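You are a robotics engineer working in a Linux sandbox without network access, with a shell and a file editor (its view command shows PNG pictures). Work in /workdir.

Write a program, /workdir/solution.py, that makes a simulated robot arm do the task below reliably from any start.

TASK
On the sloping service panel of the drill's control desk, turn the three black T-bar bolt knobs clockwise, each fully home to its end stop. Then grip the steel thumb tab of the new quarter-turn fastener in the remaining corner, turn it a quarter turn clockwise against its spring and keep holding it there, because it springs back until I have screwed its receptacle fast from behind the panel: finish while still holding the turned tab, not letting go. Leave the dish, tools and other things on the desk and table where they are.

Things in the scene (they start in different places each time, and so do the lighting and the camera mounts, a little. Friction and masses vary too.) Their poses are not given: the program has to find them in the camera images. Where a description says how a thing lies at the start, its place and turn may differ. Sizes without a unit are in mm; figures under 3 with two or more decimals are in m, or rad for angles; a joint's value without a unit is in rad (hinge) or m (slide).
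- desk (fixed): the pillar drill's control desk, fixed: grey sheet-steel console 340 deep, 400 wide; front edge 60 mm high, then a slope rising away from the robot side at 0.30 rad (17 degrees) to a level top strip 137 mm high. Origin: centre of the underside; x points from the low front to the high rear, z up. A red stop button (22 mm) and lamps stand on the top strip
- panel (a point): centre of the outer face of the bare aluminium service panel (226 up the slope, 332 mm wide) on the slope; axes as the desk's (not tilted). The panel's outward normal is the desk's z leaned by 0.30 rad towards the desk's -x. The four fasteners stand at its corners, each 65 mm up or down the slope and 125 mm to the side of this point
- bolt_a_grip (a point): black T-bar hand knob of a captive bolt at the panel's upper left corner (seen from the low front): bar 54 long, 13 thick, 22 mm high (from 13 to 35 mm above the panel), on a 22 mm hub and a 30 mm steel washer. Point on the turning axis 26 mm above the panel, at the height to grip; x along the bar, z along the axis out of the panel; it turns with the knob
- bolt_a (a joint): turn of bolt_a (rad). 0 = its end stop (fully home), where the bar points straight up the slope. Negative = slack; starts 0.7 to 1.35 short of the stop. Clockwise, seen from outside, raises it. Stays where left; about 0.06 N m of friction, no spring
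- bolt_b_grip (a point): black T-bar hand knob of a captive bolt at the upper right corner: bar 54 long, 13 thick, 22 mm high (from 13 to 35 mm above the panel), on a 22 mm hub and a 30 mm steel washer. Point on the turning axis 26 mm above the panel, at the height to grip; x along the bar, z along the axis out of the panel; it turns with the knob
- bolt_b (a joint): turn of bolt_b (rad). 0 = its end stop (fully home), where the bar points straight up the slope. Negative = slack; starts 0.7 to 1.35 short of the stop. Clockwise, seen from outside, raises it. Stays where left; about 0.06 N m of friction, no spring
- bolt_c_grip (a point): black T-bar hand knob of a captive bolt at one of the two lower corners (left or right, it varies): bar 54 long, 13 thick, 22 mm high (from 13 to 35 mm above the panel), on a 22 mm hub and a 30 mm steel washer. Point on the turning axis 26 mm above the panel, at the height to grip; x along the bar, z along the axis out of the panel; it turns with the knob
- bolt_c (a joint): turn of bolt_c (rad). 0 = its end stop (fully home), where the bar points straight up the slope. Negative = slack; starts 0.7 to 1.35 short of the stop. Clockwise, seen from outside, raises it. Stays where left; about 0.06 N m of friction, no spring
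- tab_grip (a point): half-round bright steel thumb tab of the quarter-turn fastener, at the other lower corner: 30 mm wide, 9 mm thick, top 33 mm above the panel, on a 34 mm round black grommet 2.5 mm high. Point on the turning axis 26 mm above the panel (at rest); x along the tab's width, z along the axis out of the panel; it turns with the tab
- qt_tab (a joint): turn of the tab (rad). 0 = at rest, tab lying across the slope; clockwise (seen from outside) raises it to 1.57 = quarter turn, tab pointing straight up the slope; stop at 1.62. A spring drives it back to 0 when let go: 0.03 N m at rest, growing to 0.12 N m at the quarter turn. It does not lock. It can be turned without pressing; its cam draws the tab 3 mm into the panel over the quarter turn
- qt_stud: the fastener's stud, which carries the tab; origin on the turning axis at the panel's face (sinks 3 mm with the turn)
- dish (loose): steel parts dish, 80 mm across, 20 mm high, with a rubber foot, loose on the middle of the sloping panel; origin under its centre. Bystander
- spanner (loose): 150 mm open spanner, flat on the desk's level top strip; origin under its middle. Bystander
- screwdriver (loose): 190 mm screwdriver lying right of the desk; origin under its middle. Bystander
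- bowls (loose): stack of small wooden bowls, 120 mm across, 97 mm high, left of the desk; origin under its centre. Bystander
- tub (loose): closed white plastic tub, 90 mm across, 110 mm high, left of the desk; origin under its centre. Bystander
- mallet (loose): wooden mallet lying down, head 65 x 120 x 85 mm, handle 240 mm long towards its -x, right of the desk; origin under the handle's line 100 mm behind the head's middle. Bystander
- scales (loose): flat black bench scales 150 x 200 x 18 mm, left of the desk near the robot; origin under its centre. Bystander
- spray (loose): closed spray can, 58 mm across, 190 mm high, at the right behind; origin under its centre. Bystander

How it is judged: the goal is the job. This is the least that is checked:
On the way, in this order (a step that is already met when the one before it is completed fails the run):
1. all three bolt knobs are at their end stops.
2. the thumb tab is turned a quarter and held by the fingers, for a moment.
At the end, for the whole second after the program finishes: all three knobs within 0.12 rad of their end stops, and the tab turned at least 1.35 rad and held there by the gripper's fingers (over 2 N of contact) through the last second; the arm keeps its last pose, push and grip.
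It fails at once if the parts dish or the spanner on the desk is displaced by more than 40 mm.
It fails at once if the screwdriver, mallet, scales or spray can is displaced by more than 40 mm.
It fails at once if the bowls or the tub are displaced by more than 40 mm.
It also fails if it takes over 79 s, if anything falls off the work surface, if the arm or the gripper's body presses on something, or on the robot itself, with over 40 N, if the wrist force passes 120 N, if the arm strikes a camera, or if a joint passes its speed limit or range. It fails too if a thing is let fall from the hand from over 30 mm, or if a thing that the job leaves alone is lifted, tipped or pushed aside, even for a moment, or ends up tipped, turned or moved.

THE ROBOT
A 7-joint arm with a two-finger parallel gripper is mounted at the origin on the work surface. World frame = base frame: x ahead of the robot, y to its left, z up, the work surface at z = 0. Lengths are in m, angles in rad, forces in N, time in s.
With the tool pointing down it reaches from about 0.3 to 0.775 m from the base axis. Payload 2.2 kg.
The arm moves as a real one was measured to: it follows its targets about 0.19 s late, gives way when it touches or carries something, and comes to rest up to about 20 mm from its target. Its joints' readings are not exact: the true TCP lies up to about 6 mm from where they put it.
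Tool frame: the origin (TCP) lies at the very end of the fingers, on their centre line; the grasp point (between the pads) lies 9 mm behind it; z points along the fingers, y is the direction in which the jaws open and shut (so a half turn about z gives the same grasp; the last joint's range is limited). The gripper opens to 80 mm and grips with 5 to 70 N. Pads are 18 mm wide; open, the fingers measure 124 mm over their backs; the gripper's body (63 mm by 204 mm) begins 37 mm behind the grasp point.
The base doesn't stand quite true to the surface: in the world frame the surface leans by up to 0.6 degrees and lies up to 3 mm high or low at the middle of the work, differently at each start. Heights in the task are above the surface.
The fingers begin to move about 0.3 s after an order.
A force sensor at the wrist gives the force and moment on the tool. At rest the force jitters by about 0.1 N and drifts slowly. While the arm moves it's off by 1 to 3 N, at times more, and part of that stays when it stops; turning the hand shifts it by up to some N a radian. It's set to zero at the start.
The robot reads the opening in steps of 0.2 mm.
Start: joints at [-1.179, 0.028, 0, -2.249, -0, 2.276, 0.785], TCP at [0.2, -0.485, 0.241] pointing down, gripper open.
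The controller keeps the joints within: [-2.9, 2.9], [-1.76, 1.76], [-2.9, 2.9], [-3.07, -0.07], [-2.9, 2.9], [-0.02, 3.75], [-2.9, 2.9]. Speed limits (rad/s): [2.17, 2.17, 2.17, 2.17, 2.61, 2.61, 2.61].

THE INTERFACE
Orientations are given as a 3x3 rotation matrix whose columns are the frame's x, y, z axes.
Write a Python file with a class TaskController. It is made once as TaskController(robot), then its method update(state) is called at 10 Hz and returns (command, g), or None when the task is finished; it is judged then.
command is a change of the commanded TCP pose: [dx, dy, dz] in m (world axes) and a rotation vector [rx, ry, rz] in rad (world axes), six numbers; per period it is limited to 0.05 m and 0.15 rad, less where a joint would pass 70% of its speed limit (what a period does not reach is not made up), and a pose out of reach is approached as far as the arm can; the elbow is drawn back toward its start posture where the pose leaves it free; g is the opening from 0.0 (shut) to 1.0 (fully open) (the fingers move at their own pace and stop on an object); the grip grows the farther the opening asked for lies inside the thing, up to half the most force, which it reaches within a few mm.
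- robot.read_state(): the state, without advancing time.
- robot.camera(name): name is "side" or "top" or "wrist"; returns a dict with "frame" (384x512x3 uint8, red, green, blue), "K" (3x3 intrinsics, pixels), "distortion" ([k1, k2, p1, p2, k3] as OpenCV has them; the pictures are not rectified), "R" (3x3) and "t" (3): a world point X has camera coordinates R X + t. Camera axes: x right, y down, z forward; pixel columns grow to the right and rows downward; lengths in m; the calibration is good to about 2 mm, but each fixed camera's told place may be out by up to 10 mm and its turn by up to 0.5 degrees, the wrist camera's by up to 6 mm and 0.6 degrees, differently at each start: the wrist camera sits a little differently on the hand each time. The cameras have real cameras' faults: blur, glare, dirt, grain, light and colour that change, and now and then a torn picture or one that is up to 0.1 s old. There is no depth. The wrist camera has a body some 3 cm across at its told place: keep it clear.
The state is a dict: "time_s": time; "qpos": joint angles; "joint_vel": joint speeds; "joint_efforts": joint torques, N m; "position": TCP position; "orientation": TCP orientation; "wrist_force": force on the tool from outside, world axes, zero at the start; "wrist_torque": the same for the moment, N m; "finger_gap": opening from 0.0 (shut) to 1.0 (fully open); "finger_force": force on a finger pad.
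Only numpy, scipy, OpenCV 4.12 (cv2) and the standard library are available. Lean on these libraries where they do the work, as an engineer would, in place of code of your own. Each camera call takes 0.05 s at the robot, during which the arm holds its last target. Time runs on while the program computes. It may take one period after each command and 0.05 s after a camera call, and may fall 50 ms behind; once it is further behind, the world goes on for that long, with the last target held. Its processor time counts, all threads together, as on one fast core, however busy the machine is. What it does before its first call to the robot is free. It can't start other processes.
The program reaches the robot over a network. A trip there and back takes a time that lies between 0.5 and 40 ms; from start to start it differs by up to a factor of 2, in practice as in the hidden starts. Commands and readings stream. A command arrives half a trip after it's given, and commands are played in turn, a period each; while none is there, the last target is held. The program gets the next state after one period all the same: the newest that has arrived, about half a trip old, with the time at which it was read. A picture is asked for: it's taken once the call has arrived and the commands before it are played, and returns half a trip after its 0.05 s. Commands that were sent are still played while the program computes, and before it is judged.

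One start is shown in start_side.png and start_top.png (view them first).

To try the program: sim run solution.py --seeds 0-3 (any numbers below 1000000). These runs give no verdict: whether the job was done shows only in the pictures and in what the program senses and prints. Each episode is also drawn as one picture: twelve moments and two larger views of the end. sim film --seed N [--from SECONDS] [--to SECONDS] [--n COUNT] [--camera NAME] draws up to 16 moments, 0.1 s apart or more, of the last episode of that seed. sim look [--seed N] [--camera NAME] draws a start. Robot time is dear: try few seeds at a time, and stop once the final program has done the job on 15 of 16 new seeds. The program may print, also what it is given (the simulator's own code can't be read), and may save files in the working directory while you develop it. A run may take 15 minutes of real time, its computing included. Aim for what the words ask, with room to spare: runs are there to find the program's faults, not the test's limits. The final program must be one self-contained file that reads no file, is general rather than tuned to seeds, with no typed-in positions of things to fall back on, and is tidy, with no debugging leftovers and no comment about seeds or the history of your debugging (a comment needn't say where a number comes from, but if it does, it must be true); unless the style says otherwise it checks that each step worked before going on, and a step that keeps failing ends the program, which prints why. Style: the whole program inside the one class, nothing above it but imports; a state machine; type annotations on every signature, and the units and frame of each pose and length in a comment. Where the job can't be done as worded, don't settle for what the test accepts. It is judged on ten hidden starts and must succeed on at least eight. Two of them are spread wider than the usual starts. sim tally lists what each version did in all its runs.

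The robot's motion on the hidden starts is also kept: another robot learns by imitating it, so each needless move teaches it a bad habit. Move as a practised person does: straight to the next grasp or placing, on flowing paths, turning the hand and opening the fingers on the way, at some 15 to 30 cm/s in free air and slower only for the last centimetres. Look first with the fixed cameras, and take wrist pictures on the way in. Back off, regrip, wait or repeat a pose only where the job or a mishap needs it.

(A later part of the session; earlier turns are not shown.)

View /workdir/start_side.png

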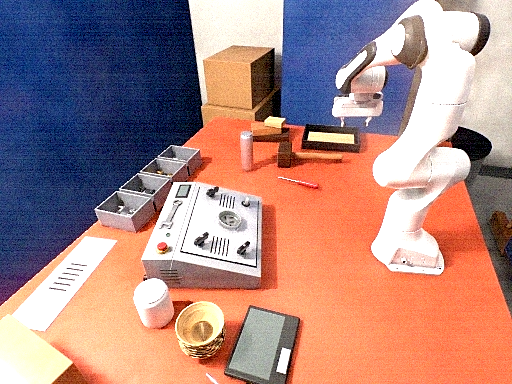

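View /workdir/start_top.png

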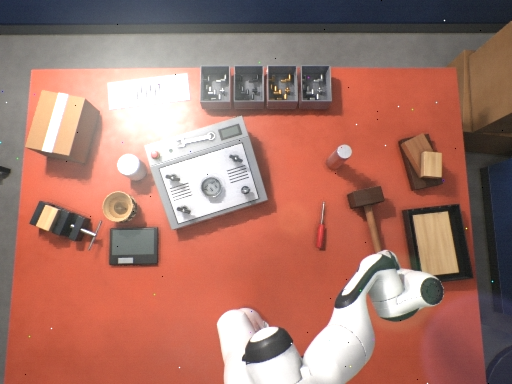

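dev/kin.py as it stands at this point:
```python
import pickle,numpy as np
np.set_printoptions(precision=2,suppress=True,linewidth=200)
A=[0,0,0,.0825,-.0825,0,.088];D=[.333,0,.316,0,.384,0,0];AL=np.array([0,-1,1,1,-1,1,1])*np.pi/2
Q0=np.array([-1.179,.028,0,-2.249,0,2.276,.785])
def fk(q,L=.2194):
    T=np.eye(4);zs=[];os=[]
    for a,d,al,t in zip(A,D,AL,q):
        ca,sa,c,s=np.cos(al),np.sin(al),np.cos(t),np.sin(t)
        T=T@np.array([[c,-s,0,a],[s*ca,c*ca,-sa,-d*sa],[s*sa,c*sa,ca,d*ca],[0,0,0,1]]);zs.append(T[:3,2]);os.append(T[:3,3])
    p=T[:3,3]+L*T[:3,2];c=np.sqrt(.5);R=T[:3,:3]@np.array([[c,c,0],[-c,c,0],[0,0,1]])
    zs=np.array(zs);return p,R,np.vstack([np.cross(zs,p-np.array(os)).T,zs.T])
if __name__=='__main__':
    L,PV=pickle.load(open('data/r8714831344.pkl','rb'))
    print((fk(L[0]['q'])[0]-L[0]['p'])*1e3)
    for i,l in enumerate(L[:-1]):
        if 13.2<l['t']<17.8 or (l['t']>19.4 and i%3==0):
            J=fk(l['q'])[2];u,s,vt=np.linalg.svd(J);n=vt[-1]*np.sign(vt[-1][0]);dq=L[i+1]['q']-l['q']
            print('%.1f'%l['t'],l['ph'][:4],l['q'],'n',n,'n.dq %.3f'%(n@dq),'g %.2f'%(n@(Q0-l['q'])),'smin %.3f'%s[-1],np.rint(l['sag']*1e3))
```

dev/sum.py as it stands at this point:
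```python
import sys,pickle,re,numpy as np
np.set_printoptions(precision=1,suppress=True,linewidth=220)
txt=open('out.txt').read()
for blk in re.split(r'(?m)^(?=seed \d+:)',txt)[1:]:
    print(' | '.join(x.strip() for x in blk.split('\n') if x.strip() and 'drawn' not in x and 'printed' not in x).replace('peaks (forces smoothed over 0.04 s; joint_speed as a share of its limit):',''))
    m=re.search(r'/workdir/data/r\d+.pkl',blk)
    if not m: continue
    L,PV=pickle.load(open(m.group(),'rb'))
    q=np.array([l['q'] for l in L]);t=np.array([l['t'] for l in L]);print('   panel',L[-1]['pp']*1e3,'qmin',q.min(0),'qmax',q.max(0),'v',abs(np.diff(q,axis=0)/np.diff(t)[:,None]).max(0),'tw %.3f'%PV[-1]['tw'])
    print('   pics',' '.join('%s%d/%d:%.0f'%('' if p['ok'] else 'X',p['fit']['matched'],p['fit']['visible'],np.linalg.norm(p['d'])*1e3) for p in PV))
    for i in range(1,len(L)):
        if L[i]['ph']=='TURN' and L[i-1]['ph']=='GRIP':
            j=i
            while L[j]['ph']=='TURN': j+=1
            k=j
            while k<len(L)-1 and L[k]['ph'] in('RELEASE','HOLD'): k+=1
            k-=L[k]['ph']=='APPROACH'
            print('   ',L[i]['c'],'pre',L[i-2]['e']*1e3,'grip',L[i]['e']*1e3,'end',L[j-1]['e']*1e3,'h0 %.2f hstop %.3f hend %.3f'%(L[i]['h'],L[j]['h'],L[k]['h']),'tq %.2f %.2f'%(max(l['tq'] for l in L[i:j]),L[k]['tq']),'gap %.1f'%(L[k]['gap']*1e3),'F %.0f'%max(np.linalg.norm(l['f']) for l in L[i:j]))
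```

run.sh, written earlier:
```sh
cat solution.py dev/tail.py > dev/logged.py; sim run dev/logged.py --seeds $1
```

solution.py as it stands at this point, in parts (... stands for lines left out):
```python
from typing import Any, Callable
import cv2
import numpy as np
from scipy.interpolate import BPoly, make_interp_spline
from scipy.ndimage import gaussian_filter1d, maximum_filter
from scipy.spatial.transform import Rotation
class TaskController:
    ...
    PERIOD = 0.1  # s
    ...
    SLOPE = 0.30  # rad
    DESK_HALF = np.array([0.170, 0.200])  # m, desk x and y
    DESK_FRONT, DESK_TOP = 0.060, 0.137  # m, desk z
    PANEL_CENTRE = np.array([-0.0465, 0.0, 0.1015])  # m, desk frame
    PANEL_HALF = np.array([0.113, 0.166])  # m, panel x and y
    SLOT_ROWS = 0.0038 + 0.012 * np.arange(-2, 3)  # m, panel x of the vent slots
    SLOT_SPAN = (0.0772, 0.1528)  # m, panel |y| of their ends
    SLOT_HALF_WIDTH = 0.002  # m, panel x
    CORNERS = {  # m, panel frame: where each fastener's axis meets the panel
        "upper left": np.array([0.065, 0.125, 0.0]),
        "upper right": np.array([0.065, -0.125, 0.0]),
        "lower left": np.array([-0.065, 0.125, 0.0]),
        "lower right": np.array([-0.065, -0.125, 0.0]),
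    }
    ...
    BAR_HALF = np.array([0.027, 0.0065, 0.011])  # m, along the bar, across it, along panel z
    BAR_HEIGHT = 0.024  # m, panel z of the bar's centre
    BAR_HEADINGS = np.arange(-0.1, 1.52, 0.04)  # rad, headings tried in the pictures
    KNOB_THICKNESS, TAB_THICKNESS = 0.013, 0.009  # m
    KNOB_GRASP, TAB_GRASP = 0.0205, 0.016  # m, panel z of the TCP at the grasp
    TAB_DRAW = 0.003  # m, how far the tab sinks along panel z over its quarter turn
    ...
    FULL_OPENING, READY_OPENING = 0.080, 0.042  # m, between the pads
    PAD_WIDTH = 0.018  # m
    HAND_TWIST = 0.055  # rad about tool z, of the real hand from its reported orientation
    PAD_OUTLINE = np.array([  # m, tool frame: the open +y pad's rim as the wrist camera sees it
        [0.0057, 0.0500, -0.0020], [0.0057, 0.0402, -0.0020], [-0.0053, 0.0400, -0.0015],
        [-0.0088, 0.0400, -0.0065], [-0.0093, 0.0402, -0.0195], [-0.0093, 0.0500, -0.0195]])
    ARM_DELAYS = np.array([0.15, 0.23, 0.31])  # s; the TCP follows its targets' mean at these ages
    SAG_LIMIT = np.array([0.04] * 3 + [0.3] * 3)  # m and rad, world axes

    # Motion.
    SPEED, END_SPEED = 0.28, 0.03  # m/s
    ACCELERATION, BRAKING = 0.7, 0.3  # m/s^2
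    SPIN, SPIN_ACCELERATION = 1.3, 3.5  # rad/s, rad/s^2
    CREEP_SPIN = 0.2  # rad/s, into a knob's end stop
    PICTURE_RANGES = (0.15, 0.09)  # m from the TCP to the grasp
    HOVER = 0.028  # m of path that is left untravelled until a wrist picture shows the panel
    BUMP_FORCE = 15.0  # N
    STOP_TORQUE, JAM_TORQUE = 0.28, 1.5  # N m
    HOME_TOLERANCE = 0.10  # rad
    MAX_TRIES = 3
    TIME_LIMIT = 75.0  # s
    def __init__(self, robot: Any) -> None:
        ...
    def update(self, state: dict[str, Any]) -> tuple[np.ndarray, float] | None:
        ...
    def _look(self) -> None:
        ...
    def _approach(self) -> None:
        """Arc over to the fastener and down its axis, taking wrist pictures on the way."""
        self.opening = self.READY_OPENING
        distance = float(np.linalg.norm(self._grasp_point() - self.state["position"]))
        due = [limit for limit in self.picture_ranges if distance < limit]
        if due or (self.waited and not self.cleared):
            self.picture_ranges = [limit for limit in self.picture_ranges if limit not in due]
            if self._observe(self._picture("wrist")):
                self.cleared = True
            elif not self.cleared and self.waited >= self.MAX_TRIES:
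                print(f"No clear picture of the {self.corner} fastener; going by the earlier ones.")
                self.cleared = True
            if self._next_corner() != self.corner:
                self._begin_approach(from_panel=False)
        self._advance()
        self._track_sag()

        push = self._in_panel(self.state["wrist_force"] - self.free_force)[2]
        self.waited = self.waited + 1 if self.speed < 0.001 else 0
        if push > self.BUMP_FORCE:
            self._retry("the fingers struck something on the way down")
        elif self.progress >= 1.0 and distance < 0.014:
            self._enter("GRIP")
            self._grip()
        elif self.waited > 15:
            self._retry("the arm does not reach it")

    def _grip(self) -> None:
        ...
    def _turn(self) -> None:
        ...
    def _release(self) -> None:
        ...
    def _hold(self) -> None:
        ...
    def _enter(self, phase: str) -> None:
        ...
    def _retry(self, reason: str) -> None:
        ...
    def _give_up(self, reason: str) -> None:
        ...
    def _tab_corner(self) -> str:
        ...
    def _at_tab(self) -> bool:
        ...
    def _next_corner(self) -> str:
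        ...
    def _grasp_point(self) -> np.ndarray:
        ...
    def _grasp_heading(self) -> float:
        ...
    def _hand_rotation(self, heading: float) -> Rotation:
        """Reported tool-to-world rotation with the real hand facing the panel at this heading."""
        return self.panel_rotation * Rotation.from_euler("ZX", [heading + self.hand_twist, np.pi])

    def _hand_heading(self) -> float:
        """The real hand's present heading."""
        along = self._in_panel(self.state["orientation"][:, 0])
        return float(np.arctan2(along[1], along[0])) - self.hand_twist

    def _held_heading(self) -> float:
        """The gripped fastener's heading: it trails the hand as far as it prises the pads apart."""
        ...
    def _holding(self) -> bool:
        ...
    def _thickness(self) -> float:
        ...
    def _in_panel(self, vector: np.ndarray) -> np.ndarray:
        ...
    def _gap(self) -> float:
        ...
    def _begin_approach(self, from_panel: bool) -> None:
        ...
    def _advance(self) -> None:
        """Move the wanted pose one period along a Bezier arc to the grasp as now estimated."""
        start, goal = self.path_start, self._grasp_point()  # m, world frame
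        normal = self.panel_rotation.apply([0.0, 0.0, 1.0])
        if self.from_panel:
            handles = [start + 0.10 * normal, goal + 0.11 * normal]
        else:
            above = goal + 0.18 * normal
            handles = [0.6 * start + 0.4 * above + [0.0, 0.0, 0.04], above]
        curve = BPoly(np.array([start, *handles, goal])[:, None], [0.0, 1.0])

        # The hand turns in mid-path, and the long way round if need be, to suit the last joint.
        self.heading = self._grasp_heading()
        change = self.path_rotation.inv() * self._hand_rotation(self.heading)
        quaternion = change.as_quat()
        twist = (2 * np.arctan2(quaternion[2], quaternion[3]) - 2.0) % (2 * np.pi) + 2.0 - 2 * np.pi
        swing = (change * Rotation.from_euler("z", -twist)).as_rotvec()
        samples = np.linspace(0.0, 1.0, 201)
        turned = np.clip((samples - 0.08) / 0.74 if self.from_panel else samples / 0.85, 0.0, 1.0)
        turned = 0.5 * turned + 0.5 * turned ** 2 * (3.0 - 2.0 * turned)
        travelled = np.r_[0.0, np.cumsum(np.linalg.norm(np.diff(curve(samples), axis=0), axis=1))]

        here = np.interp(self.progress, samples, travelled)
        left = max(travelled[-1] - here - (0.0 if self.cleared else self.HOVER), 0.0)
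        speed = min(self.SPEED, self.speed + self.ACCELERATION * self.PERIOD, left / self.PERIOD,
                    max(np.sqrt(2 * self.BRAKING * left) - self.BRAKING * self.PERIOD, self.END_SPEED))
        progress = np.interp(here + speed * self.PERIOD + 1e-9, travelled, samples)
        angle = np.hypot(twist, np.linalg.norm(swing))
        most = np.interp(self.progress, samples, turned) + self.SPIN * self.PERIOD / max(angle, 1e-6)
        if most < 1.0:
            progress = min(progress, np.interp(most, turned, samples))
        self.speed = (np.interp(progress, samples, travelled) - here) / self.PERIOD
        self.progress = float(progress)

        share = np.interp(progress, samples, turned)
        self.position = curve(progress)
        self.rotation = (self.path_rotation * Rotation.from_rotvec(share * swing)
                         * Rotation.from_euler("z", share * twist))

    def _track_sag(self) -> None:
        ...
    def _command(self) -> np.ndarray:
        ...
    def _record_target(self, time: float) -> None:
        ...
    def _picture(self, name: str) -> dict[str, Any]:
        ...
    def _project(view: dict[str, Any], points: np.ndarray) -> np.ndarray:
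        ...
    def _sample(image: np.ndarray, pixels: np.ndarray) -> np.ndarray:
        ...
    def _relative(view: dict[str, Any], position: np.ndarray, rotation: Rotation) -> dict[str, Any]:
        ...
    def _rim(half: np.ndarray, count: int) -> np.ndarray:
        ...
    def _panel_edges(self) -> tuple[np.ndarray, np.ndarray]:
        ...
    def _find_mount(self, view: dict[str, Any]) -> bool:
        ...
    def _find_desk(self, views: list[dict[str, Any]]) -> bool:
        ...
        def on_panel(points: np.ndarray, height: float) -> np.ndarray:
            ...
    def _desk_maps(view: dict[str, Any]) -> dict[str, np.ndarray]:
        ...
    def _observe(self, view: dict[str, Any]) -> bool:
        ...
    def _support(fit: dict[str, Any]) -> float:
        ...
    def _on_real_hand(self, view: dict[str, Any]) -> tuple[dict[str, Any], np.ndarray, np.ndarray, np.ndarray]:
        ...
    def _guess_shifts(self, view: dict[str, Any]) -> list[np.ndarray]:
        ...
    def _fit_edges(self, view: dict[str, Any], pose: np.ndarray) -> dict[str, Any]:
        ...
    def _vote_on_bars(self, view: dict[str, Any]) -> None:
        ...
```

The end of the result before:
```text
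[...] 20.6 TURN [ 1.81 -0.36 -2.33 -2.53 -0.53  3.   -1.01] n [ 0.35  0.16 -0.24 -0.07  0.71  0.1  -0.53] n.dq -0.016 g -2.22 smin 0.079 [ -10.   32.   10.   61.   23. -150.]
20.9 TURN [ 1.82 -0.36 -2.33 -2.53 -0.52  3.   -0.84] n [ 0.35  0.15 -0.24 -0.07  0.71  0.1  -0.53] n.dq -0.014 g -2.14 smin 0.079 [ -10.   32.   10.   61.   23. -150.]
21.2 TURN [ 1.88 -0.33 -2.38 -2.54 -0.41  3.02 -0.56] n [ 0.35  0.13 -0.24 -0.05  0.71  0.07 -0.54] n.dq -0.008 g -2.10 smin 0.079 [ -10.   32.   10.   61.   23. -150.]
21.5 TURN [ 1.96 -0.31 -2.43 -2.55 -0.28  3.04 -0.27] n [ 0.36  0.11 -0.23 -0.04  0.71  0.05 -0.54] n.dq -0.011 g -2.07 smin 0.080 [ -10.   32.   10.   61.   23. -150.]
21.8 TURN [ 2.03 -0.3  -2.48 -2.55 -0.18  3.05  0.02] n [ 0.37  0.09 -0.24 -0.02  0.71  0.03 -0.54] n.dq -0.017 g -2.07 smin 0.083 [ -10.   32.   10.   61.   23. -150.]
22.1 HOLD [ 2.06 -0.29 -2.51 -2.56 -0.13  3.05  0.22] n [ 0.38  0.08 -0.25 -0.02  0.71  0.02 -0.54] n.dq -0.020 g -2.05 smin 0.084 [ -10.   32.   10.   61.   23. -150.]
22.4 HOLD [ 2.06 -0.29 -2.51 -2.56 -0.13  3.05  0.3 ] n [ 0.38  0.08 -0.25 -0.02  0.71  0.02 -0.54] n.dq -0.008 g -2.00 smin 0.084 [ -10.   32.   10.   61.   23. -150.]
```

```bash
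cd /workdir; cat > dev/ident.py <<'E'
import sys,glob;sys.path.insert(0,'dev')
from kin import *
from scipy.spatial.transform import Rotation as Ro
from scipy.optimize import least_squares
np.set_printoptions(precision=3)
runs=[]
for f in glob.glob('data/r*.pkl'):
    L=pickle.load(open(f,'rb'))[0]
    if len(L)>150: runs.append(np.array([l['q'] for l in L]))
for e in(0,1): runs.append(np.array([l[0]['qpos'] for l in pickle.load(open(f'data/ex{e}.pkl','rb'))[0]]))
X=[];Y=[]
for q in runs:
    f=[];y=[];n0=None
    for i in range(len(q)-1):
        m=(q[i]+q[i+1])/2;n=np.linalg.svd(fk(m)[2])[2][-1]
        if n0 is not None and n@n0<0: n=-n
        n0=n;f.append(n*(Q0-m));y.append(n@(q[i+1]-q[i]))
    k=np.ones(12)/12
    X.append(np.array([np.convolve(c,k,'valid') for c in np.array(f).T]).T);Y.append(np.convolve(y,k,'valid'))
X=np.vstack(X);Y=np.concatenate(Y)
w=np.linalg.lstsq(X,Y,rcond=None)[0];print(w,Y.std(),(Y-X@w).std())
for cols in([0,1,2,3,4,5,6],[1,2,3,4,5,6],[1,2,3,4,5],[2]):
    x=X[:,cols].sum(1);k=x@Y/(x@x);print(cols,k,(Y-k*x).std())
E
python3 dev/ident.py
```

```text
[-0.001  0.004  0.044  0.015  0.091  0.218  0.001] 0.0066656590455091615 0.0028586007347173874
[0, 1, 2, 3, 4, 5, 6] 0.0022661420214821304 0.0060779376019122686
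[1, 2, 3, 4, 5, 6] 0.010080859956453176 0.005416285136282372
[1, 2, 3, 4, 5] 0.049501264573636836 0.0033297400655285256
[2] 0.026592646309957845 0.005854451441367581
```

```bash
cd /workdir; cat > dev/mock.py <<'E'
import sys,importlib;sys.path.insert(0,'dev');sys.path.insert(0,'.')
from kin import *
from scipy.spatial.transform import Rotation as Ro
VM=np.array([2.17]*4+[2.61]*3)*.07
LO=np.array([-2.9,-1.76,-2.9,-3.07,-2.9,-.02,-2.9]);HI=np.array([2.9,1.76,2.9,-.07,2.9,3.75,2.9])
def step(q,c,K=.05,M=np.array([0,1,1,1,1,1,0]),lam=.003):
    p,R,J=fk(q);pt=p+c[:3];Rt=Ro.from_rotvec(c[3:]).as_matrix()@R;x=q.copy()
    n=np.linalg.svd(J)[2][-1];x=x+n*(n@(K*M*(Q0-q)))
    for _ in range(5):
        p,R,J=fk(x);e=np.r_[pt-p,Ro.from_matrix(Rt@R.T).as_rotvec()]
        x=np.clip(x+J.T@np.linalg.solve(J@J.T+lam**2*np.eye(6),e),LO,HI)
    d=x-q;s=max(1,abs(d/VM).max());return q+d/s,abs(d/VM).max()
def run(C,pos,yaw,tab,heads,**kw):
    class M(C):
        def _picture(s,n): return None
        def _observe(s,v): return True
        def _find_mount(s,v): return True
        def _find_desk(s,v):
            s.panel_position=np.r_[pos,.103];s.panel_rotation=Ro.from_euler('ZY',[yaw,-.3])
            for k,h in zip(s.CORNERS,heads): s.bar_votes[k]=np.exp(-(s.BAR_HEADINGS-h)**2)*(k!=tab);s.bar_weight[k]=1
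            return True
    class Rb:
        def read_state(s): return st
    c=M(Rb());qs=[Q0.copy()]*5;gap=.08;gs=[1]*4;t=0;out=[]
    import io,contextlib
    with contextlib.redirect_stdout(io.StringIO()):
      while True:
        q=(qs[-2]+qs[-3]*1.4+qs[-4]*1.2+qs[-5]*.2)/3.8;p,R,J=fk(q);th=c._thickness()
        if c.phase=='RELEASE': th=.013
        gap=gap+np.clip(gs[-4]*.08-gap,-.01,.01);ff=35*(gap<=th);gap=max(gap,th)
        st=dict(time_s=t,position=p,orientation=R,qpos=q,wrist_force=np.zeros(3),wrist_torque=np.zeros(3),finger_gap=gap/.08,finger_force=ff)
        if c.phase=='TURN':
            c.state=st
            if c._hand_heading()<-.02: st['wrist_torque']=c.panel_rotation.apply([0,0,.5])
        o=c.update(st)
        if o is None: break
        qn,s=step(qs[-1],o[0],**kw);qs.append(qn);gs.append(o[1]);t+=.1
        out.append(np.r_[t,qn,s,np.linalg.svd(J)[1][-1],np.linalg.norm(c.sag[:3]),c.phase=='TURN'])
    return np.array(out),c.phase
if __name__=='__main__':
    from solution import TaskController as C
    for K in(.03,.05,.1):
      for M in([0,1,1,1,1,1,0],[0,0,1,0,1,0,0]):
        for a in [((.522,-.054),.12,'lower right',(1.42,.82,1.06,1)),((.485,-.1),-.25,'lower left',(1.3,1.37,1,.86)),((.609,-.0145),.12,'lower right',(.75,1.23,.9,1))]:
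            o,ph=run(C,*a,K=K,M=np.array(M));print(K,M,ph,o[:,1:8].min(0).round(1),o[:,1:8].max(0).round(1),'%.2f'%o[:,8].max())
E
python3 dev/mock.py
```

```text
0.03 [0, 1, 1, 1, 1, 1, 0] FAILED [-1.2 -0.4 -2.4 -2.8 -0.6  2.2 -1.3] [ 1.9  0.4  0.3 -2.2  0.4  3.2  0.8] 3.18
0.03 [0, 1, 1, 1, 1, 1, 0] DONE [-1.2 -0.4 -0.6 -2.8 -0.7  2.3 -1.1] [ 0.7  0.3  0.1 -2.3  0.9  3.2  1.4] 1.37
0.03 [0, 1, 1, 1, 1, 1, 0] DONE [-1.2 -0.1 -0.2 -2.6 -0.1  2.2 -1.6] [ 0.4  0.6  0.4 -1.9  0.7  3.1  0.8] 1.10
0.03 [0, 0, 1, 0, 1, 0, 0] FAILED [-1.2 -0.4 -2.4 -2.8 -0.6  2.2 -1.3] [ 2.   0.4  0.3 -2.2  0.4  3.2  0.8] 3.29
0.03 [0, 0, 1, 0, 1, 0, 0] DONE [-1.2 -0.4 -0.6 -2.8 -0.7  2.3 -1.1] [ 0.7  0.3  0.1 -2.3  0.9  3.2  1.3] 1.31
0.03 [0, 0, 1, 0, 1, 0, 0] DONE [-1.2 -0.1 -0.2 -2.6 -0.1  2.2 -1.6] [ 0.4  0.6  0.4 -1.9  0.7  3.1  0.8] 1.10
0.05 [0, 1, 1, 1, 1, 1, 0] DONE [-1.2 -0.2 -1.2 -2.8 -0.2  2.2 -2.2] [ 1.   0.4  0.3 -2.2  1.1  3.2  0.8] 3.79
0.05 [0, 1, 1, 1, 1, 1, 0] DONE [-1.2 -0.4 -0.6 -2.8 -0.8  2.3 -1.1] [ 0.7  0.3  0.1 -2.3  0.9  3.2  1.5] 1.28
0.05 [0, 1, 1, 1, 1, 1, 0] DONE [-1.2 -0.1 -0.2 -2.6 -0.1  2.2 -1.6] [ 0.4  0.5  0.3 -1.9  0.7  3.1  0.8] 1.09
0.05 [0, 0, 1, 0, 1, 0, 0] DONE [-1.2 -0.2 -1.2 -2.8 -0.2  2.2 -2.2] [ 1.   0.4  0.3 -2.2  1.1  3.2  0.8] 3.26
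0.05 [0, 0, 1, 0, 1, 0, 0] DONE [-1.2 -0.4 -0.6 -2.8 -0.8  2.3 -1.1] [ 0.7  0.3  0.1 -2.3  0.9  3.2  1.4] 1.18
0.05 [0, 0, 1, 0, 1, 0, 0] DONE [-1.2 -0.1 -0.2 -2.6 -0.1  2.2 -1.6] [ 0.4  0.5  0.3 -1.9  0.6  3.1  0.8] 1.09
0.1 [0, 1, 1, 1, 1, 1, 0] DONE [-1.2 -0.2 -0.9 -2.8 -0.1  2.2 -2.1] [ 0.6  0.4  0.2 -2.2  0.9  3.2  0.8] 1.75
0.1 [0, 1, 1, 1, 1, 1, 0] DONE [-1.2 -0.4 -0.6 -2.8 -0.8  2.3 -1.1] [ 0.7  0.3  0.1 -2.3  0.9  3.2  1.5] 1.09
0.1 [0, 1, 1, 1, 1, 1, 0] DONE [-1.2 -0.1 -0.2 -2.6 -0.1  2.2 -1.5] [ 0.4  0.5  0.3 -1.9  0.6  3.1  0.8] 1.08
0.1 [0, 0, 1, 0, 1, 0, 0] DONE [-1.2 -0.2 -0.9 -2.8 -0.1  2.2 -2. ] [ 0.6  0.4  0.2 -2.2  0.9  3.2  0.8] 1.72
0.1 [0, 0, 1, 0, 1, 0, 0] DONE [-1.2 -0.4 -0.6 -2.8 -0.8  2.3 -1.1] [ 0.7  0.3  0.2 -2.3  0.9  3.2  1.4] 0.93
0.1 [0, 0, 1, 0, 1, 0, 0] DONE [-1.2 -0.1 -0.2 -2.6 -0.1  2.2 -1.5] [ 0.4  0.5  0.3 -1.9  0.5  3.1  0.8] 1.07
```

```bash
cd /workdir; cat > dev/sweep.py <<'E'
import os;os.environ['OMP_NUM_THREADS']='1';os.environ['OPENBLAS_NUM_THREADS']='1'
import sys;sys.path.insert(0,'dev')
from mock import *
from solution import TaskController as C
from multiprocessing import Pool
rng=np.random.default_rng(0)
def cases(n,x0=.47,x1=.56):
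    return [((rng.uniform(x0,x1),rng.uniform(-.19,.19)),rng.uniform(-.5,.5),['lower left','lower right'][i%2],rng.uniform(.7,1.35,4)) for i in range(n)]
def mk(order,bk,bt):
    class V(C):
        def _next_corner(s):
            if not order: return super()._next_corner()
            o=['lower right','upper right','upper left','lower left']
            return (o if s._tab_corner()=='lower left' else o[::-1])[len(s.home)]
        def _hand_rotation(s,h):
            b=bt if s._at_tab() else bk
            return super()._hand_rotation(h)*Ro.from_euler('y',-b*(s.corner[0]=='l'))
    return V
def one(a):
    v,c=a;o,ph=run(mk(*v),*c,K=.035)
    return ph=='DONE',o[:,8].max(),abs(o[:,3]).max(),abs(np.diff(o[:,1:8],axis=0)).sum(),o[:,10].max(),o[-1,0],o[o[:,11]>0,8].max() if (o[:,11]>0).any() else 9,o[:,4].min(),o[:,6].max()
def rep(name,r):
    r=np.array(r);print(name,'fail',int((1-r[:,0]).sum()),'sat>1.2:',(r[:,1]>1.2).sum(),'>2:',(r[:,1]>2).sum(),'turnsat',(r[:,6]>1.05).sum(),'q3>1:',(r[:,2]>1).sum(),'q3max %.1f'%r[:,2].max(),'travel %.1f'%r[:,3].mean(),'sag>10',(r[:,4]>.01).sum(),'T %.1f'%r[:,5].mean(),'q4 %.2f q6 %.2f'%(r[:,7].min(),r[:,8].max()),flush=True)
if __name__=='__main__':
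    cs=cases(60)
    with Pool(4) as p:
        for v in[(0,0,0),(1,0,0),(1,.12,.12),(1,.22,.22),(1,.22,0),(0,.22,.22)]: rep(v,p.map(one,[(v,c) for c in cs]))
E
time python3 dev/sweep.py
```

```text
(0, 0, 0) fail 0 sat>1.2: 29 >2: 14 turnsat 0 q3>1: 13 q3max 2.6 travel 25.2 sag>10 25 T 19.3 q4 -3.04 q6 3.26
(1, 0, 0) fail 0 sat>1.2: 22 >2: 9 turnsat 0 q3>1: 5 q3max 1.9 travel 26.1 sag>10 14 T 19.1 q4 -3.04 q6 3.26
(1, 0.12, 0.12) fail 0 sat>1.2: 9 >2: 0 turnsat 1 q3>1: 0 q3max 1.0 travel 25.1 sag>10 4 T 19.1 q4 -3.03 q6 3.25
(1, 0.22, 0.22) fail 0 sat>1.2: 9 >2: 0 turnsat 0 q3>1: 0 q3max 0.9 travel 24.9 sag>10 5 T 19.1 q4 -3.03 q6 3.26
(1, 0.22, 0) fail 0 sat>1.2: 4 >2: 1 turnsat 0 q3>1: 0 q3max 0.9 travel 25.0 sag>10 4 T 19.1 q4 -3.03 q6 3.26
(0, 0.22, 0.22) fail 0 sat>1.2: 12 >2: 0 turnsat 0 q3>1: 0 q3max 0.8 travel 23.4 sag>10 6 T 19.0 q4 -2.98 q6 3.25

real	0m50.183s
user	2m58.007s
sys	0m0.229s
```

```bash
cd /workdir; cat > dev/sweep2.py <<'E'
import sys;sys.path.insert(0,'dev')
from sweep import *
def mk2(order,bk,bt,al):
    B=mk(order,bk,bt)
    class V(B):
        def _advance(s):
            super()._advance()
            low=s.corner[0]=='l'
            w=np.sin(np.pi*min(s.progress/.95,1))**2*al*low
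            s.rotation=Ro.from_rotvec(s.panel_rotation.apply([0,w,0]))*s.rotation
    return V
def one(a):
    v,c=a;o,ph=run(mk2(*v),*c,K=.035)
    return ph=='DONE',o[:,8].max(),abs(o[:,3]).max(),abs(np.diff(o[:,1:8],axis=0)).sum(),o[:,10].max(),o[-1,0],o[o[:,11]>0,8].max() if (o[:,11]>0).any() else 9,o[:,4].min(),o[:,6].max()
if __name__=='__main__':
    cs=cases(60)
    with Pool(4) as p:
        for v in[(0,0,0,.15),(0,0,0,.3),(1,0,0,.15),(1,0,0,.3),(0,.15,0,0),(0,.15,0,.15),(0,.15,0,.25),(0,.15,.1,.15),(1,.15,0,.15),(1,.15,.1,.15),(1,.15,0,.25)]: rep(v,p.map(one,[(v,c) for c in cs]))
E
time python3 dev/sweep2.py
```

```text
(0, 0, 0, 0.15) fail 2 sat>1.2: 33 >2: 15 turnsat 0 q3>1: 9 q3max 2.6 travel 26.1 sag>10 28 T 19.4 q4 -3.00 q6 3.36
(0, 0, 0, 0.3) fail 4 sat>1.2: 41 >2: 17 turnsat 0 q3>1: 8 q3max 1.9 travel 27.7 sag>10 35 T 19.6 q4 -2.99 q6 3.39
(1, 0, 0, 0.15) fail 0 sat>1.2: 23 >2: 10 turnsat 0 q3>1: 5 q3max 1.9 travel 26.5 sag>10 14 T 19.1 q4 -3.00 q6 3.26
(1, 0, 0, 0.3) fail 0 sat>1.2: 33 >2: 8 turnsat 0 q3>1: 5 q3max 1.9 travel 27.3 sag>10 14 T 19.1 q4 -2.99 q6 3.26
(0, 0.15, 0, 0) fail 0 sat>1.2: 22 >2: 4 turnsat 0 q3>1: 3 q3max 2.4 travel 23.8 sag>10 19 T 19.1 q4 -3.00 q6 3.26
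(0, 0.15, 0, 0.15) fail 0 sat>1.2: 25 >2: 0 turnsat 0 q3>1: 0 q3max 0.9 travel 24.2 sag>10 18 T 19.1 q4 -2.95 q6 3.26
(0, 0.15, 0, 0.25) fail 0 sat>1.2: 25 >2: 0 turnsat 0 q3>1: 0 q3max 0.9 travel 24.9 sag>10 16 T 19.1 q4 -2.94 q6 3.26
(0, 0.15, 0.1, 0.15) fail 0 sat>1.2: 20 >2: 1 turnsat 1 q3>1: 0 q3max 0.9 travel 24.2 sag>10 14 T 19.0 q4 -2.95 q6 3.23
(1, 0.15, 0, 0.15) fail 0 sat>1.2: 13 >2: 0 turnsat 0 q3>1: 0 q3max 0.9 travel 25.3 sag>10 4 T 19.1 q4 -2.99 q6 3.26
(1, 0.15, 0.1, 0.15) fail 0 sat>1.2: 9 >2: 1 turnsat 1 q3>1: 0 q3max 0.9 travel 25.3 sag>10 4 T 19.1 q4 -2.99 q6 3.24
(1, 0.15, 0, 0.25) fail 0 sat>1.2: 19 >2: 0 turnsat 0 q3>1: 0 q3max 0.9 travel 25.8 sag>10 4 T 19.1 q4 -2.97 q6 3.26

real	1m27.716s
user	5m16.845s
sys	0m0.282s
```

```bash
cd /workdir; python3 - <<'E'
s=open('solution.py').read()
def rep(a,b):
    global s
    assert s.count(a)==1,a
    s=s.replace(a,b)
rep('''        """Reported tool-to-world rotation with the real hand facing the panel at this heading."""
        return self.panel_rotation * Rotation.from_euler("ZX", [heading + self.hand_twist, np.pi])
''','''        """Reported tool-to-world rotation with the real hand facing the panel at this heading.

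        Near the base, a hand square to the panel would line up with the forearm, where the arm is
        singular. There it leans about its jaws' axis, which leaves the pads flat on the fastener.
        """
        radius = np.linalg.norm(self._grasp_point()[:2])  # m from the base axis
        lean = np.interp(radius, self.LEAN_RADII, [self.LEAN, 0.0])
        return (self.panel_rotation * Rotation.from_euler("ZXY", [heading, np.pi, -lean])
                * Rotation.from_euler("z", -self.hand_twist))
''')
rep('''        along = self._in_panel(self.state["orientation"][:, 0])
        return float(np.arctan2(along[1], along[0])) - self.hand_twist
''','''        jaws = self._in_panel(self.state["orientation"] @ [-np.sin(self.hand_twist), np.cos(self.hand_twist), 0.0])
        return float(np.arctan2(jaws[0], -jaws[1]))
''')
rep('''    PICTURE_RANGES =''','''    LEAN = 0.22  # rad, the most the hand leans from the panel's normal
    LEAN_RADII = (0.47, 0.56)  # m from the base axis: full lean within the first, none beyond the second
    PICTURE_RANGES =''')
rep('''        angle = np.hypot(twist, np.linalg.norm(swing))
''','''        swept = np.arctan2(goal[1], goal[0]) - np.arctan2(start[1], start[0])  # rad, by the base joint
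        angle = max(np.hypot(twist, np.linalg.norm(swing)), abs(twist + swept))
''')
open('solution.py','w').write(s)
E
cat > dev/sweep3.py <<'E'
import sys;sys.path.insert(0,'dev')
from sweep import *
def mk3(order,lean,rad,tl):
    class V(mk(order,0,0)):
        LEAN_RADII=rad
        @property
        def LEAN(s): return lean*(tl if s._at_tab() and (order or s.corner=='lower left') else 1)
    return V
def one(a):
    v,c=a;o,ph=run(mk3(*v),*c,K=.035)
    return ph=='DONE',o[:,8].max(),abs(o[:,3]).max(),abs(np.diff(o[:,1:8],axis=0)).sum(),o[:,10].max(),o[-1,0],o[o[:,11]>0,8].max() if (o[:,11]>0).any() else 9,o[:,4].min(),o[:,6].max()
if __name__=='__main__':
    cs=cases(80,.46,.6)
    with Pool(4) as p:
        for v in[(0,.22,(.47,.56),1),(0,.22,(.52,.6),1),(0,.3,(.47,.58),1),(0,.22,(.47,.56),0),(1,.22,(.47,.56),0),(1,.22,(.47,.56),1)]:
            r=p.map(one,[(v,c) for c in cs]);rep(v,r)
            for c,x in zip(cs,r):
                if x[1]>1.6: print('    ',np.round(c[0],2),round(c[1],2),c[2],np.array(x))
E
time python3 dev/sweep3.py
```

```text
(0, 0.22, (0.47, 0.56), 1) fail 0 sat>1.2: 6 >2: 0 turnsat 0 q3>1: 0 q3max 0.8 travel 22.7 sag>10 0 T 19.1 q4 -2.99 q6 3.18
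(0, 0.22, (0.52, 0.6), 1) fail 0 sat>1.2: 7 >2: 0 turnsat 0 q3>1: 0 q3max 0.8 travel 22.5 sag>10 0 T 19.1 q4 -2.99 q6 3.22
(0, 0.3, (0.47, 0.58), 1) fail 0 sat>1.2: 6 >2: 0 turnsat 0 q3>1: 0 q3max 0.8 travel 22.4 sag>10 0 T 19.1 q4 -2.96 q6 3.18
(0, 0.22, (0.47, 0.56), 0) fail 0 sat>1.2: 6 >2: 1 turnsat 0 q3>1: 0 q3max 0.8 travel 22.9 sag>10 0 T 19.1 q4 -2.99 q6 3.25
     [0.5  0.08] 0.44 lower left [ 1.    1.79  0.25 23.87  0.   19.1   0.65 -2.88  3.2 ]
     [0.46 0.1 ] 0.48 lower left [ 1.    2.52  0.65 27.42  0.   19.    0.65 -2.96  3.25]
     [ 0.47 -0.18] 0.08 lower left [ 1.    1.7   0.73 24.57  0.01 19.    0.68 -2.92  3.13]
     [ 0.5  -0.13] 0.21 lower left [ 1.    1.61  0.6  25.07  0.   19.3   0.68 -2.9   3.1 ]
(1, 0.22, (0.47, 0.56), 0) fail 0 sat>1.2: 4 >2: 1 turnsat 0 q3>1: 0 q3max 0.9 travel 24.5 sag>10 0 T 19.2 q4 -3.03 q6 3.25
     [0.5  0.08] 0.44 lower left [ 1.    1.79  0.25 23.87  0.   19.1   0.65 -2.88  3.2 ]
     [0.46 0.1 ] 0.48 lower left [ 1.    2.52  0.65 27.42  0.   19.    0.65 -2.96  3.25]
     [ 0.47 -0.18] 0.08 lower left [ 1.    1.7   0.73 24.57  0.01 19.    0.68 -2.92  3.13]
     [ 0.5  -0.13] 0.21 lower left [ 1.    1.61  0.6  25.07  0.   19.3   0.68 -2.9   3.1 ]
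(1, 0.22, (0.47, 0.56), 1) fail 0 sat>1.2: 4 >2: 0 turnsat 0 q3>1: 0 q3max 0.9 travel 24.2 sag>10 0 T 19.2 q4 -3.03 q6 3.18

real	1m2.639s
user	3m53.484s
sys	0m0.307s
```

```bash
cd /workdir; python3 - <<'E'
s=open('solution.py').read()
def rep(a,b):
    global s
    assert s.count(a)==1,a
    s=s.replace(a,b)
rep('''        distance = float(np.linalg.norm(self._grasp_point() - self.state["position"]))
''','''        away = self._in_panel(self.state["position"] - self._grasp_point())  # m, panel axes
        distance = np.linalg.norm(away)
''')
rep('''        elif self.progress >= 1.0 and distance < 0.014:''','''        elif (self.progress >= 1.0 and distance < 0.014 and np.hypot(*away[:2]) < 0.007
              and abs(self._hand_heading() - self.heading) < 0.08):''')
open('solution.py','w').write(s)
E
cat > dev/sweep4.py <<'E'
import sys;sys.path.insert(0,'dev')
from sweep import *
def one(c):
    o,ph=run(C,*c,K=.035)
    return ph=='DONE',o[:,8].max(),abs(o[:,3]).max(),abs(np.diff(o[:,1:8],axis=0)).sum(),o[:,10].max(),o[-1,0],o[o[:,11]>0,8].max() if (o[:,11]>0).any() else 9,o[:,4].min(),o[:,6].max(),o[:,4].max(),o[:,7].min()
if __name__=='__main__':
    with Pool(4) as p:
        for x0,x1 in((.42,.47),(.47,.62),(.62,.70)):
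            cs=[((rng.uniform(x0,x1),rng.uniform(-.26,.26)),rng.uniform(-.65,.65),['lower left','lower right'][i%2],rng.uniform(.7,1.35,4)) for i in range(60)]
            r=p.map(one,cs);rep((x0,x1),r);print(np.array(r)[:,9].max(),np.array(r)[:,10].min())
            for c,x in zip(cs,r):
                if x[1]>2 or not x[0]: print('    ',np.round(c[0],2),round(c[1],2),c[2],np.array(x))
E
python3 dev/sweep4.py; sh dev/run.sh 1-2 > out.txt; sh dev/run.sh 5-6 >> out.txt; python3 dev/sum.py
```

```text
(0.42, 0.47) fail 5 sat>1.2: 17 >2: 7 turnsat 11 q3>1: 5 q3max 1.9 travel 25.8 sag>10 18 T 19.5 q4 -3.07 q6 3.44
-1.8711654912538125 -2.7386337390311137
     [ 0.46 -0.17] 0.47 lower left [ 0.    4.69  1.09 41.03  0.06 29.    4.69 -3.07  3.44 -2.09 -2.3 ]
     [ 0.44 -0.01] 0.51 lower right [ 0.    1.    0.63 26.24  0.06 20.5   0.67 -3.07  3.14 -2.26 -1.26]
     [ 0.45 -0.1 ] 0.22 lower right [ 1.    2.44  0.77 31.19  0.03 20.3   1.31 -3.    3.11 -2.25 -2.63]
     [ 0.45 -0.03] 0.56 lower right [ 0.    0.98  0.57 24.8   0.06 20.5   0.67 -3.07  3.19 -2.26 -1.59]
     [ 0.46 -0.25] 0.34 lower left [ 1.    2.78  1.43 28.97  0.01 20.8   2.78 -3.01  3.4  -1.95 -2.01]
     [ 0.44 -0.01] 0.62 lower right [ 0.    0.75  0.53 23.89  0.06 20.4   0.67 -3.07  3.1  -2.26 -1.32]
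     [0.46 0.09] 0.6 lower right [ 1.    2.06  0.73 34.22  0.02 21.2   1.23 -2.98  3.16 -2.26 -2.46]
     [0.44 0.  ] 0.38 lower right [ 1.    6.03  0.92 32.85  0.03 20.8   1.86 -3.01  3.2  -2.26 -2.74]
     [0.45 0.08] 0.54 lower right [ 1.    3.44  0.79 31.04  0.02 20.6   1.53 -2.96  3.29 -2.26 -2.03]
     [ 0.46 -0.22] 0.26 lower left [ 1.    2.28  1.92 27.45  0.02 19.    0.78 -2.99  3.38 -2.03 -1.63]
     [ 0.44 -0.15] 0.57 lower right [ 0.    0.76  0.37 18.01  0.06 19.5   0.66 -3.07  3.16 -2.15 -1.29]
(0.47, 0.62) fail 2 sat>1.2: 7 >2: 5 turnsat 4 q3>1: 5 q3max 2.6 travel 23.6 sag>10 6 T 19.6 q4 -3.07 q6 3.73
-1.411187876723659 -2.469159476738562
     [ 0.5  -0.11] 0.55 lower left [ 0.    6.07  2.27 40.85  0.05 28.8   4.29 -3.01  3.68 -1.99 -2.27]
     [ 0.48 -0.09] 0.56 lower left [ 0.    9.63  2.22 43.75  0.05 29.1   9.63 -3.07  3.73 -2.09 -2.17]
     [ 0.51 -0.05] 0.61 lower left [ 1.    6.91  1.15 42.45  0.04 27.4   6.22 -2.99  3.5  -2.01 -1.89]
     [ 0.51 -0.06] 0.57 lower left [ 1.    2.97  1.93 29.73  0.02 20.1   0.83 -2.99  3.38 -2.02 -2.01]
     [ 0.49 -0.19] 0.53 lower left [ 1.    2.07  2.58 29.75  0.01 20.2   2.07 -2.99  3.37 -1.91 -1.9 ]
(0.62, 0.7) fail 0 sat>1.2: 0 >2: 0 turnsat 0 q3>1: 0 q3max 0.8 travel 22.6 sag>10 0 T 19.2 q4 -2.82 q6 3.11
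-0.7071530620384171 -1.9947446859788565
seed 1: ran (23.06 s, 0.2 s of it while the program computed) |  {'wrist_N': 14.38, 'joint_speed': 0.74} | Three knobs are home; holding the tab at its quarter turn. | /workdir/data/r9194736095.pkl
   panel [522.8 -53.6 106.4] qmin [-1.2 -0.1 -0.4 -2.7 -0.5  2.3 -1.7] qmax [ 0.3  0.4  0.2 -2.2  0.5  3.1  0.8] v [0.6 0.6 0.6 0.4 1.3 0.5 1.9] tw 0.050
   pics X255/404:0 340/404:25 171/171:6 144/153:2 143/151:2 150/151:1 192/215:2 157/157:1 148/155:1
    upper right pre [ 0.6 -0.4  2. ] grip [0.4 0.1 1.8] end [-0.1  1.5  1.9] h0 0.82 hstop -0.024 hend -0.044 tq 0.11 0.63 gap 12.9 F 14
    upper left pre [ 0.4 -1.3  1.5] grip [ 0.5 -0.8  1.2] end [-1.3  1.7  1.4] h0 1.42 hstop -0.012 hend -0.033 tq 0.10 0.60 gap 12.7 F 12
    lower left pre [ 1.2 -0.6  1.7] grip [1.1 1.  1.5] end [1.6 0.7 1.4] h0 0.70 hstop -0.027 hend -0.047 tq 0.13 0.80 gap 12.9 F 14
    lower right pre [-0.5  1.4  2.5] grip [0.4 0.6 1.9] end [-0.3 -0.3  2. ] h0 1.59 hstop 0.033 hend -0.034 tq 0.55 0.56 gap 9.1 F 13
seed 2: ran (22.15 s, 0.18 s of it while the program computed) |  {'wrist_N': 15.03, 'joint_speed': 0.51} | Three knobs are home; holding the tab at its quarter turn. | /workdir/data/r9192934691.pkl | 2 run
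   panel [ 485.  -101.1  105.2] qmin [-1.2 -0.3 -0.3 -2.8 -1.   2.3 -1. ] qmax [ 0.3  0.3  0.2 -2.2  0.3  2.9  1.2] v [0.4 0.6 0.3 0.5 1.  0.6 1.3] tw 0.046
   pics 397/404:2 368/404:3 127/133:12 153/156:2 143/163:1 156/162:1 147/157:1 198/208:0
    lower right pre [ 0.  -0.9  1.7] grip [-0.7  1.   1.2] end [-0.5  1.5  1.2] h0 0.86 hstop -0.013 hend -0.028 tq 0.01 0.77 gap 12.9 F 14
    upper right pre [0.7 1.7 0.5] grip [0.5 2.1 0.5] end [0.4 2.2 0.6] h0 1.34 hstop -0.010 hend -0.023 tq 0.11 0.65 gap 12.9 F 5
    upper left pre [ 0.9 -0.7  1.1] grip [-0.4 -0.1  0.6] end [-1.5  1.8  0.7] h0 1.34 hstop -0.021 hend -0.040 tq 0.20 0.68 gap 12.9 F 11
    lower left pre [ 1.3 -0.4  2.2] grip [ 0.8 -0.1  1.7] end [-1.2  1.4  1.5] h0 1.57 hstop 0.015 hend -0.039 tq 0.87 0.92 gap 9.3 F 15
seed 5: ran (22.02 s, 0.18 s of it while the program computed) |  {'wrist_N': 14.27, 'joint_speed': 0.44} | Three knobs are home; holding the tab at its quarter turn. | /workdir/data/r9234010751.pkl
   panel [624.  -45.3 105.8] qmin [-1.2 -0.2 -0.3 -2.5 -0.3  2.3 -1. ] qmax [ 0.5  0.5  0.2 -1.9  0.4  3.   1. ] v [0.4 0.5 0.3 0.5 0.6 0.6 1.1] tw 0.052
   pics 330/404:3 385/404:5 146/154:4 139/159:2 161/166:2 133/147:2 146/151:0 179/185:0
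    lower right pre [ 0.5 -0.3  2.4] grip [-0.8  0.2  1.7] end [-1.1  0.8  1.9] h0 1.30 hstop -0.016 hend -0.030 tq 0.11 0.58 gap 12.9 F 10
    upper right pre [ 0.6 -0.2  0.1] grip [ 0.2  0.6 -0.1] end [0.4 0.4 0.1] h0 0.78 hstop -0.014 hend -0.022 tq 0.11 0.52 gap 12.7 F 9
    upper left pre [ 0.8 -1.7  1.5] grip [ 0.2 -0.7  1.5] end [-0.6  0.6  1.8] h0 1.30 hstop -0.023 hend -0.041 tq 0.12 0.66 gap 12.9 F 13
    lower left pre [-0.   0.1  2.5] grip [-0.1 -0.2  2.2] end [-1.9  1.9  2.3] h0 1.57 hstop 0.031 hend -0.028 tq 0.66 0.66 gap 8.9 F 8
seed 6: ran (22.17 s, 0.24 s of it while the program computed) |  {'wrist_N': 14.13, 'joint_speed': 0.45} | Three knobs are home; holding the tab at its quarter turn. | /workdir/data/r9233583976.pkl | 2 run
   panel [559.5 -29.8 108.4] qmin [-1.2 -0.2 -0.1 -2.6 -1.1  2.3 -1.6] qmax [ 0.3  0.5  0.2 -2.   0.5  3.   0.8] v [0.4 0.6 0.3 0.5 1.  0.5 1.2] tw 0.051
   pics 330/404:3 364/404:3 146/155:5 153/160:1 155/160:1 155/165:2 170/171:1 209/213:1
    lower right pre [-0.1 -0.1  2.4] grip [1.2 0.2 2.3] end [0.5 1.1 2.3] h0 1.34 hstop -0.032 hend -0.051 tq 0.25 0.71 gap 12.9 F 10
    upper right pre [ 0.8 -0.4  0.6] grip [ 0.7 -0.6  0.6] end [-0.1  0.7  0.7] h0 1.18 hstop -0.013 hend -0.022 tq 0.13 0.49 gap 12.7 F 14
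    upper left pre [-0.7 -1.5  1.9] grip [-0.5 -0.4  1.9] end [-1.2  1.8  2.1] h0 0.78 hstop -0.033 hend -0.049 tq 0.19 0.70 gap 12.9 F 13
    lower left pre [ 1.3 -2.2  0.9] grip [ 0.5 -0.7  0.7] end [-1.4  1.2  0.6] h0 1.57 hstop 0.042 hend -0.025 tq 0.70 0.77 gap 8.9 F 17
```

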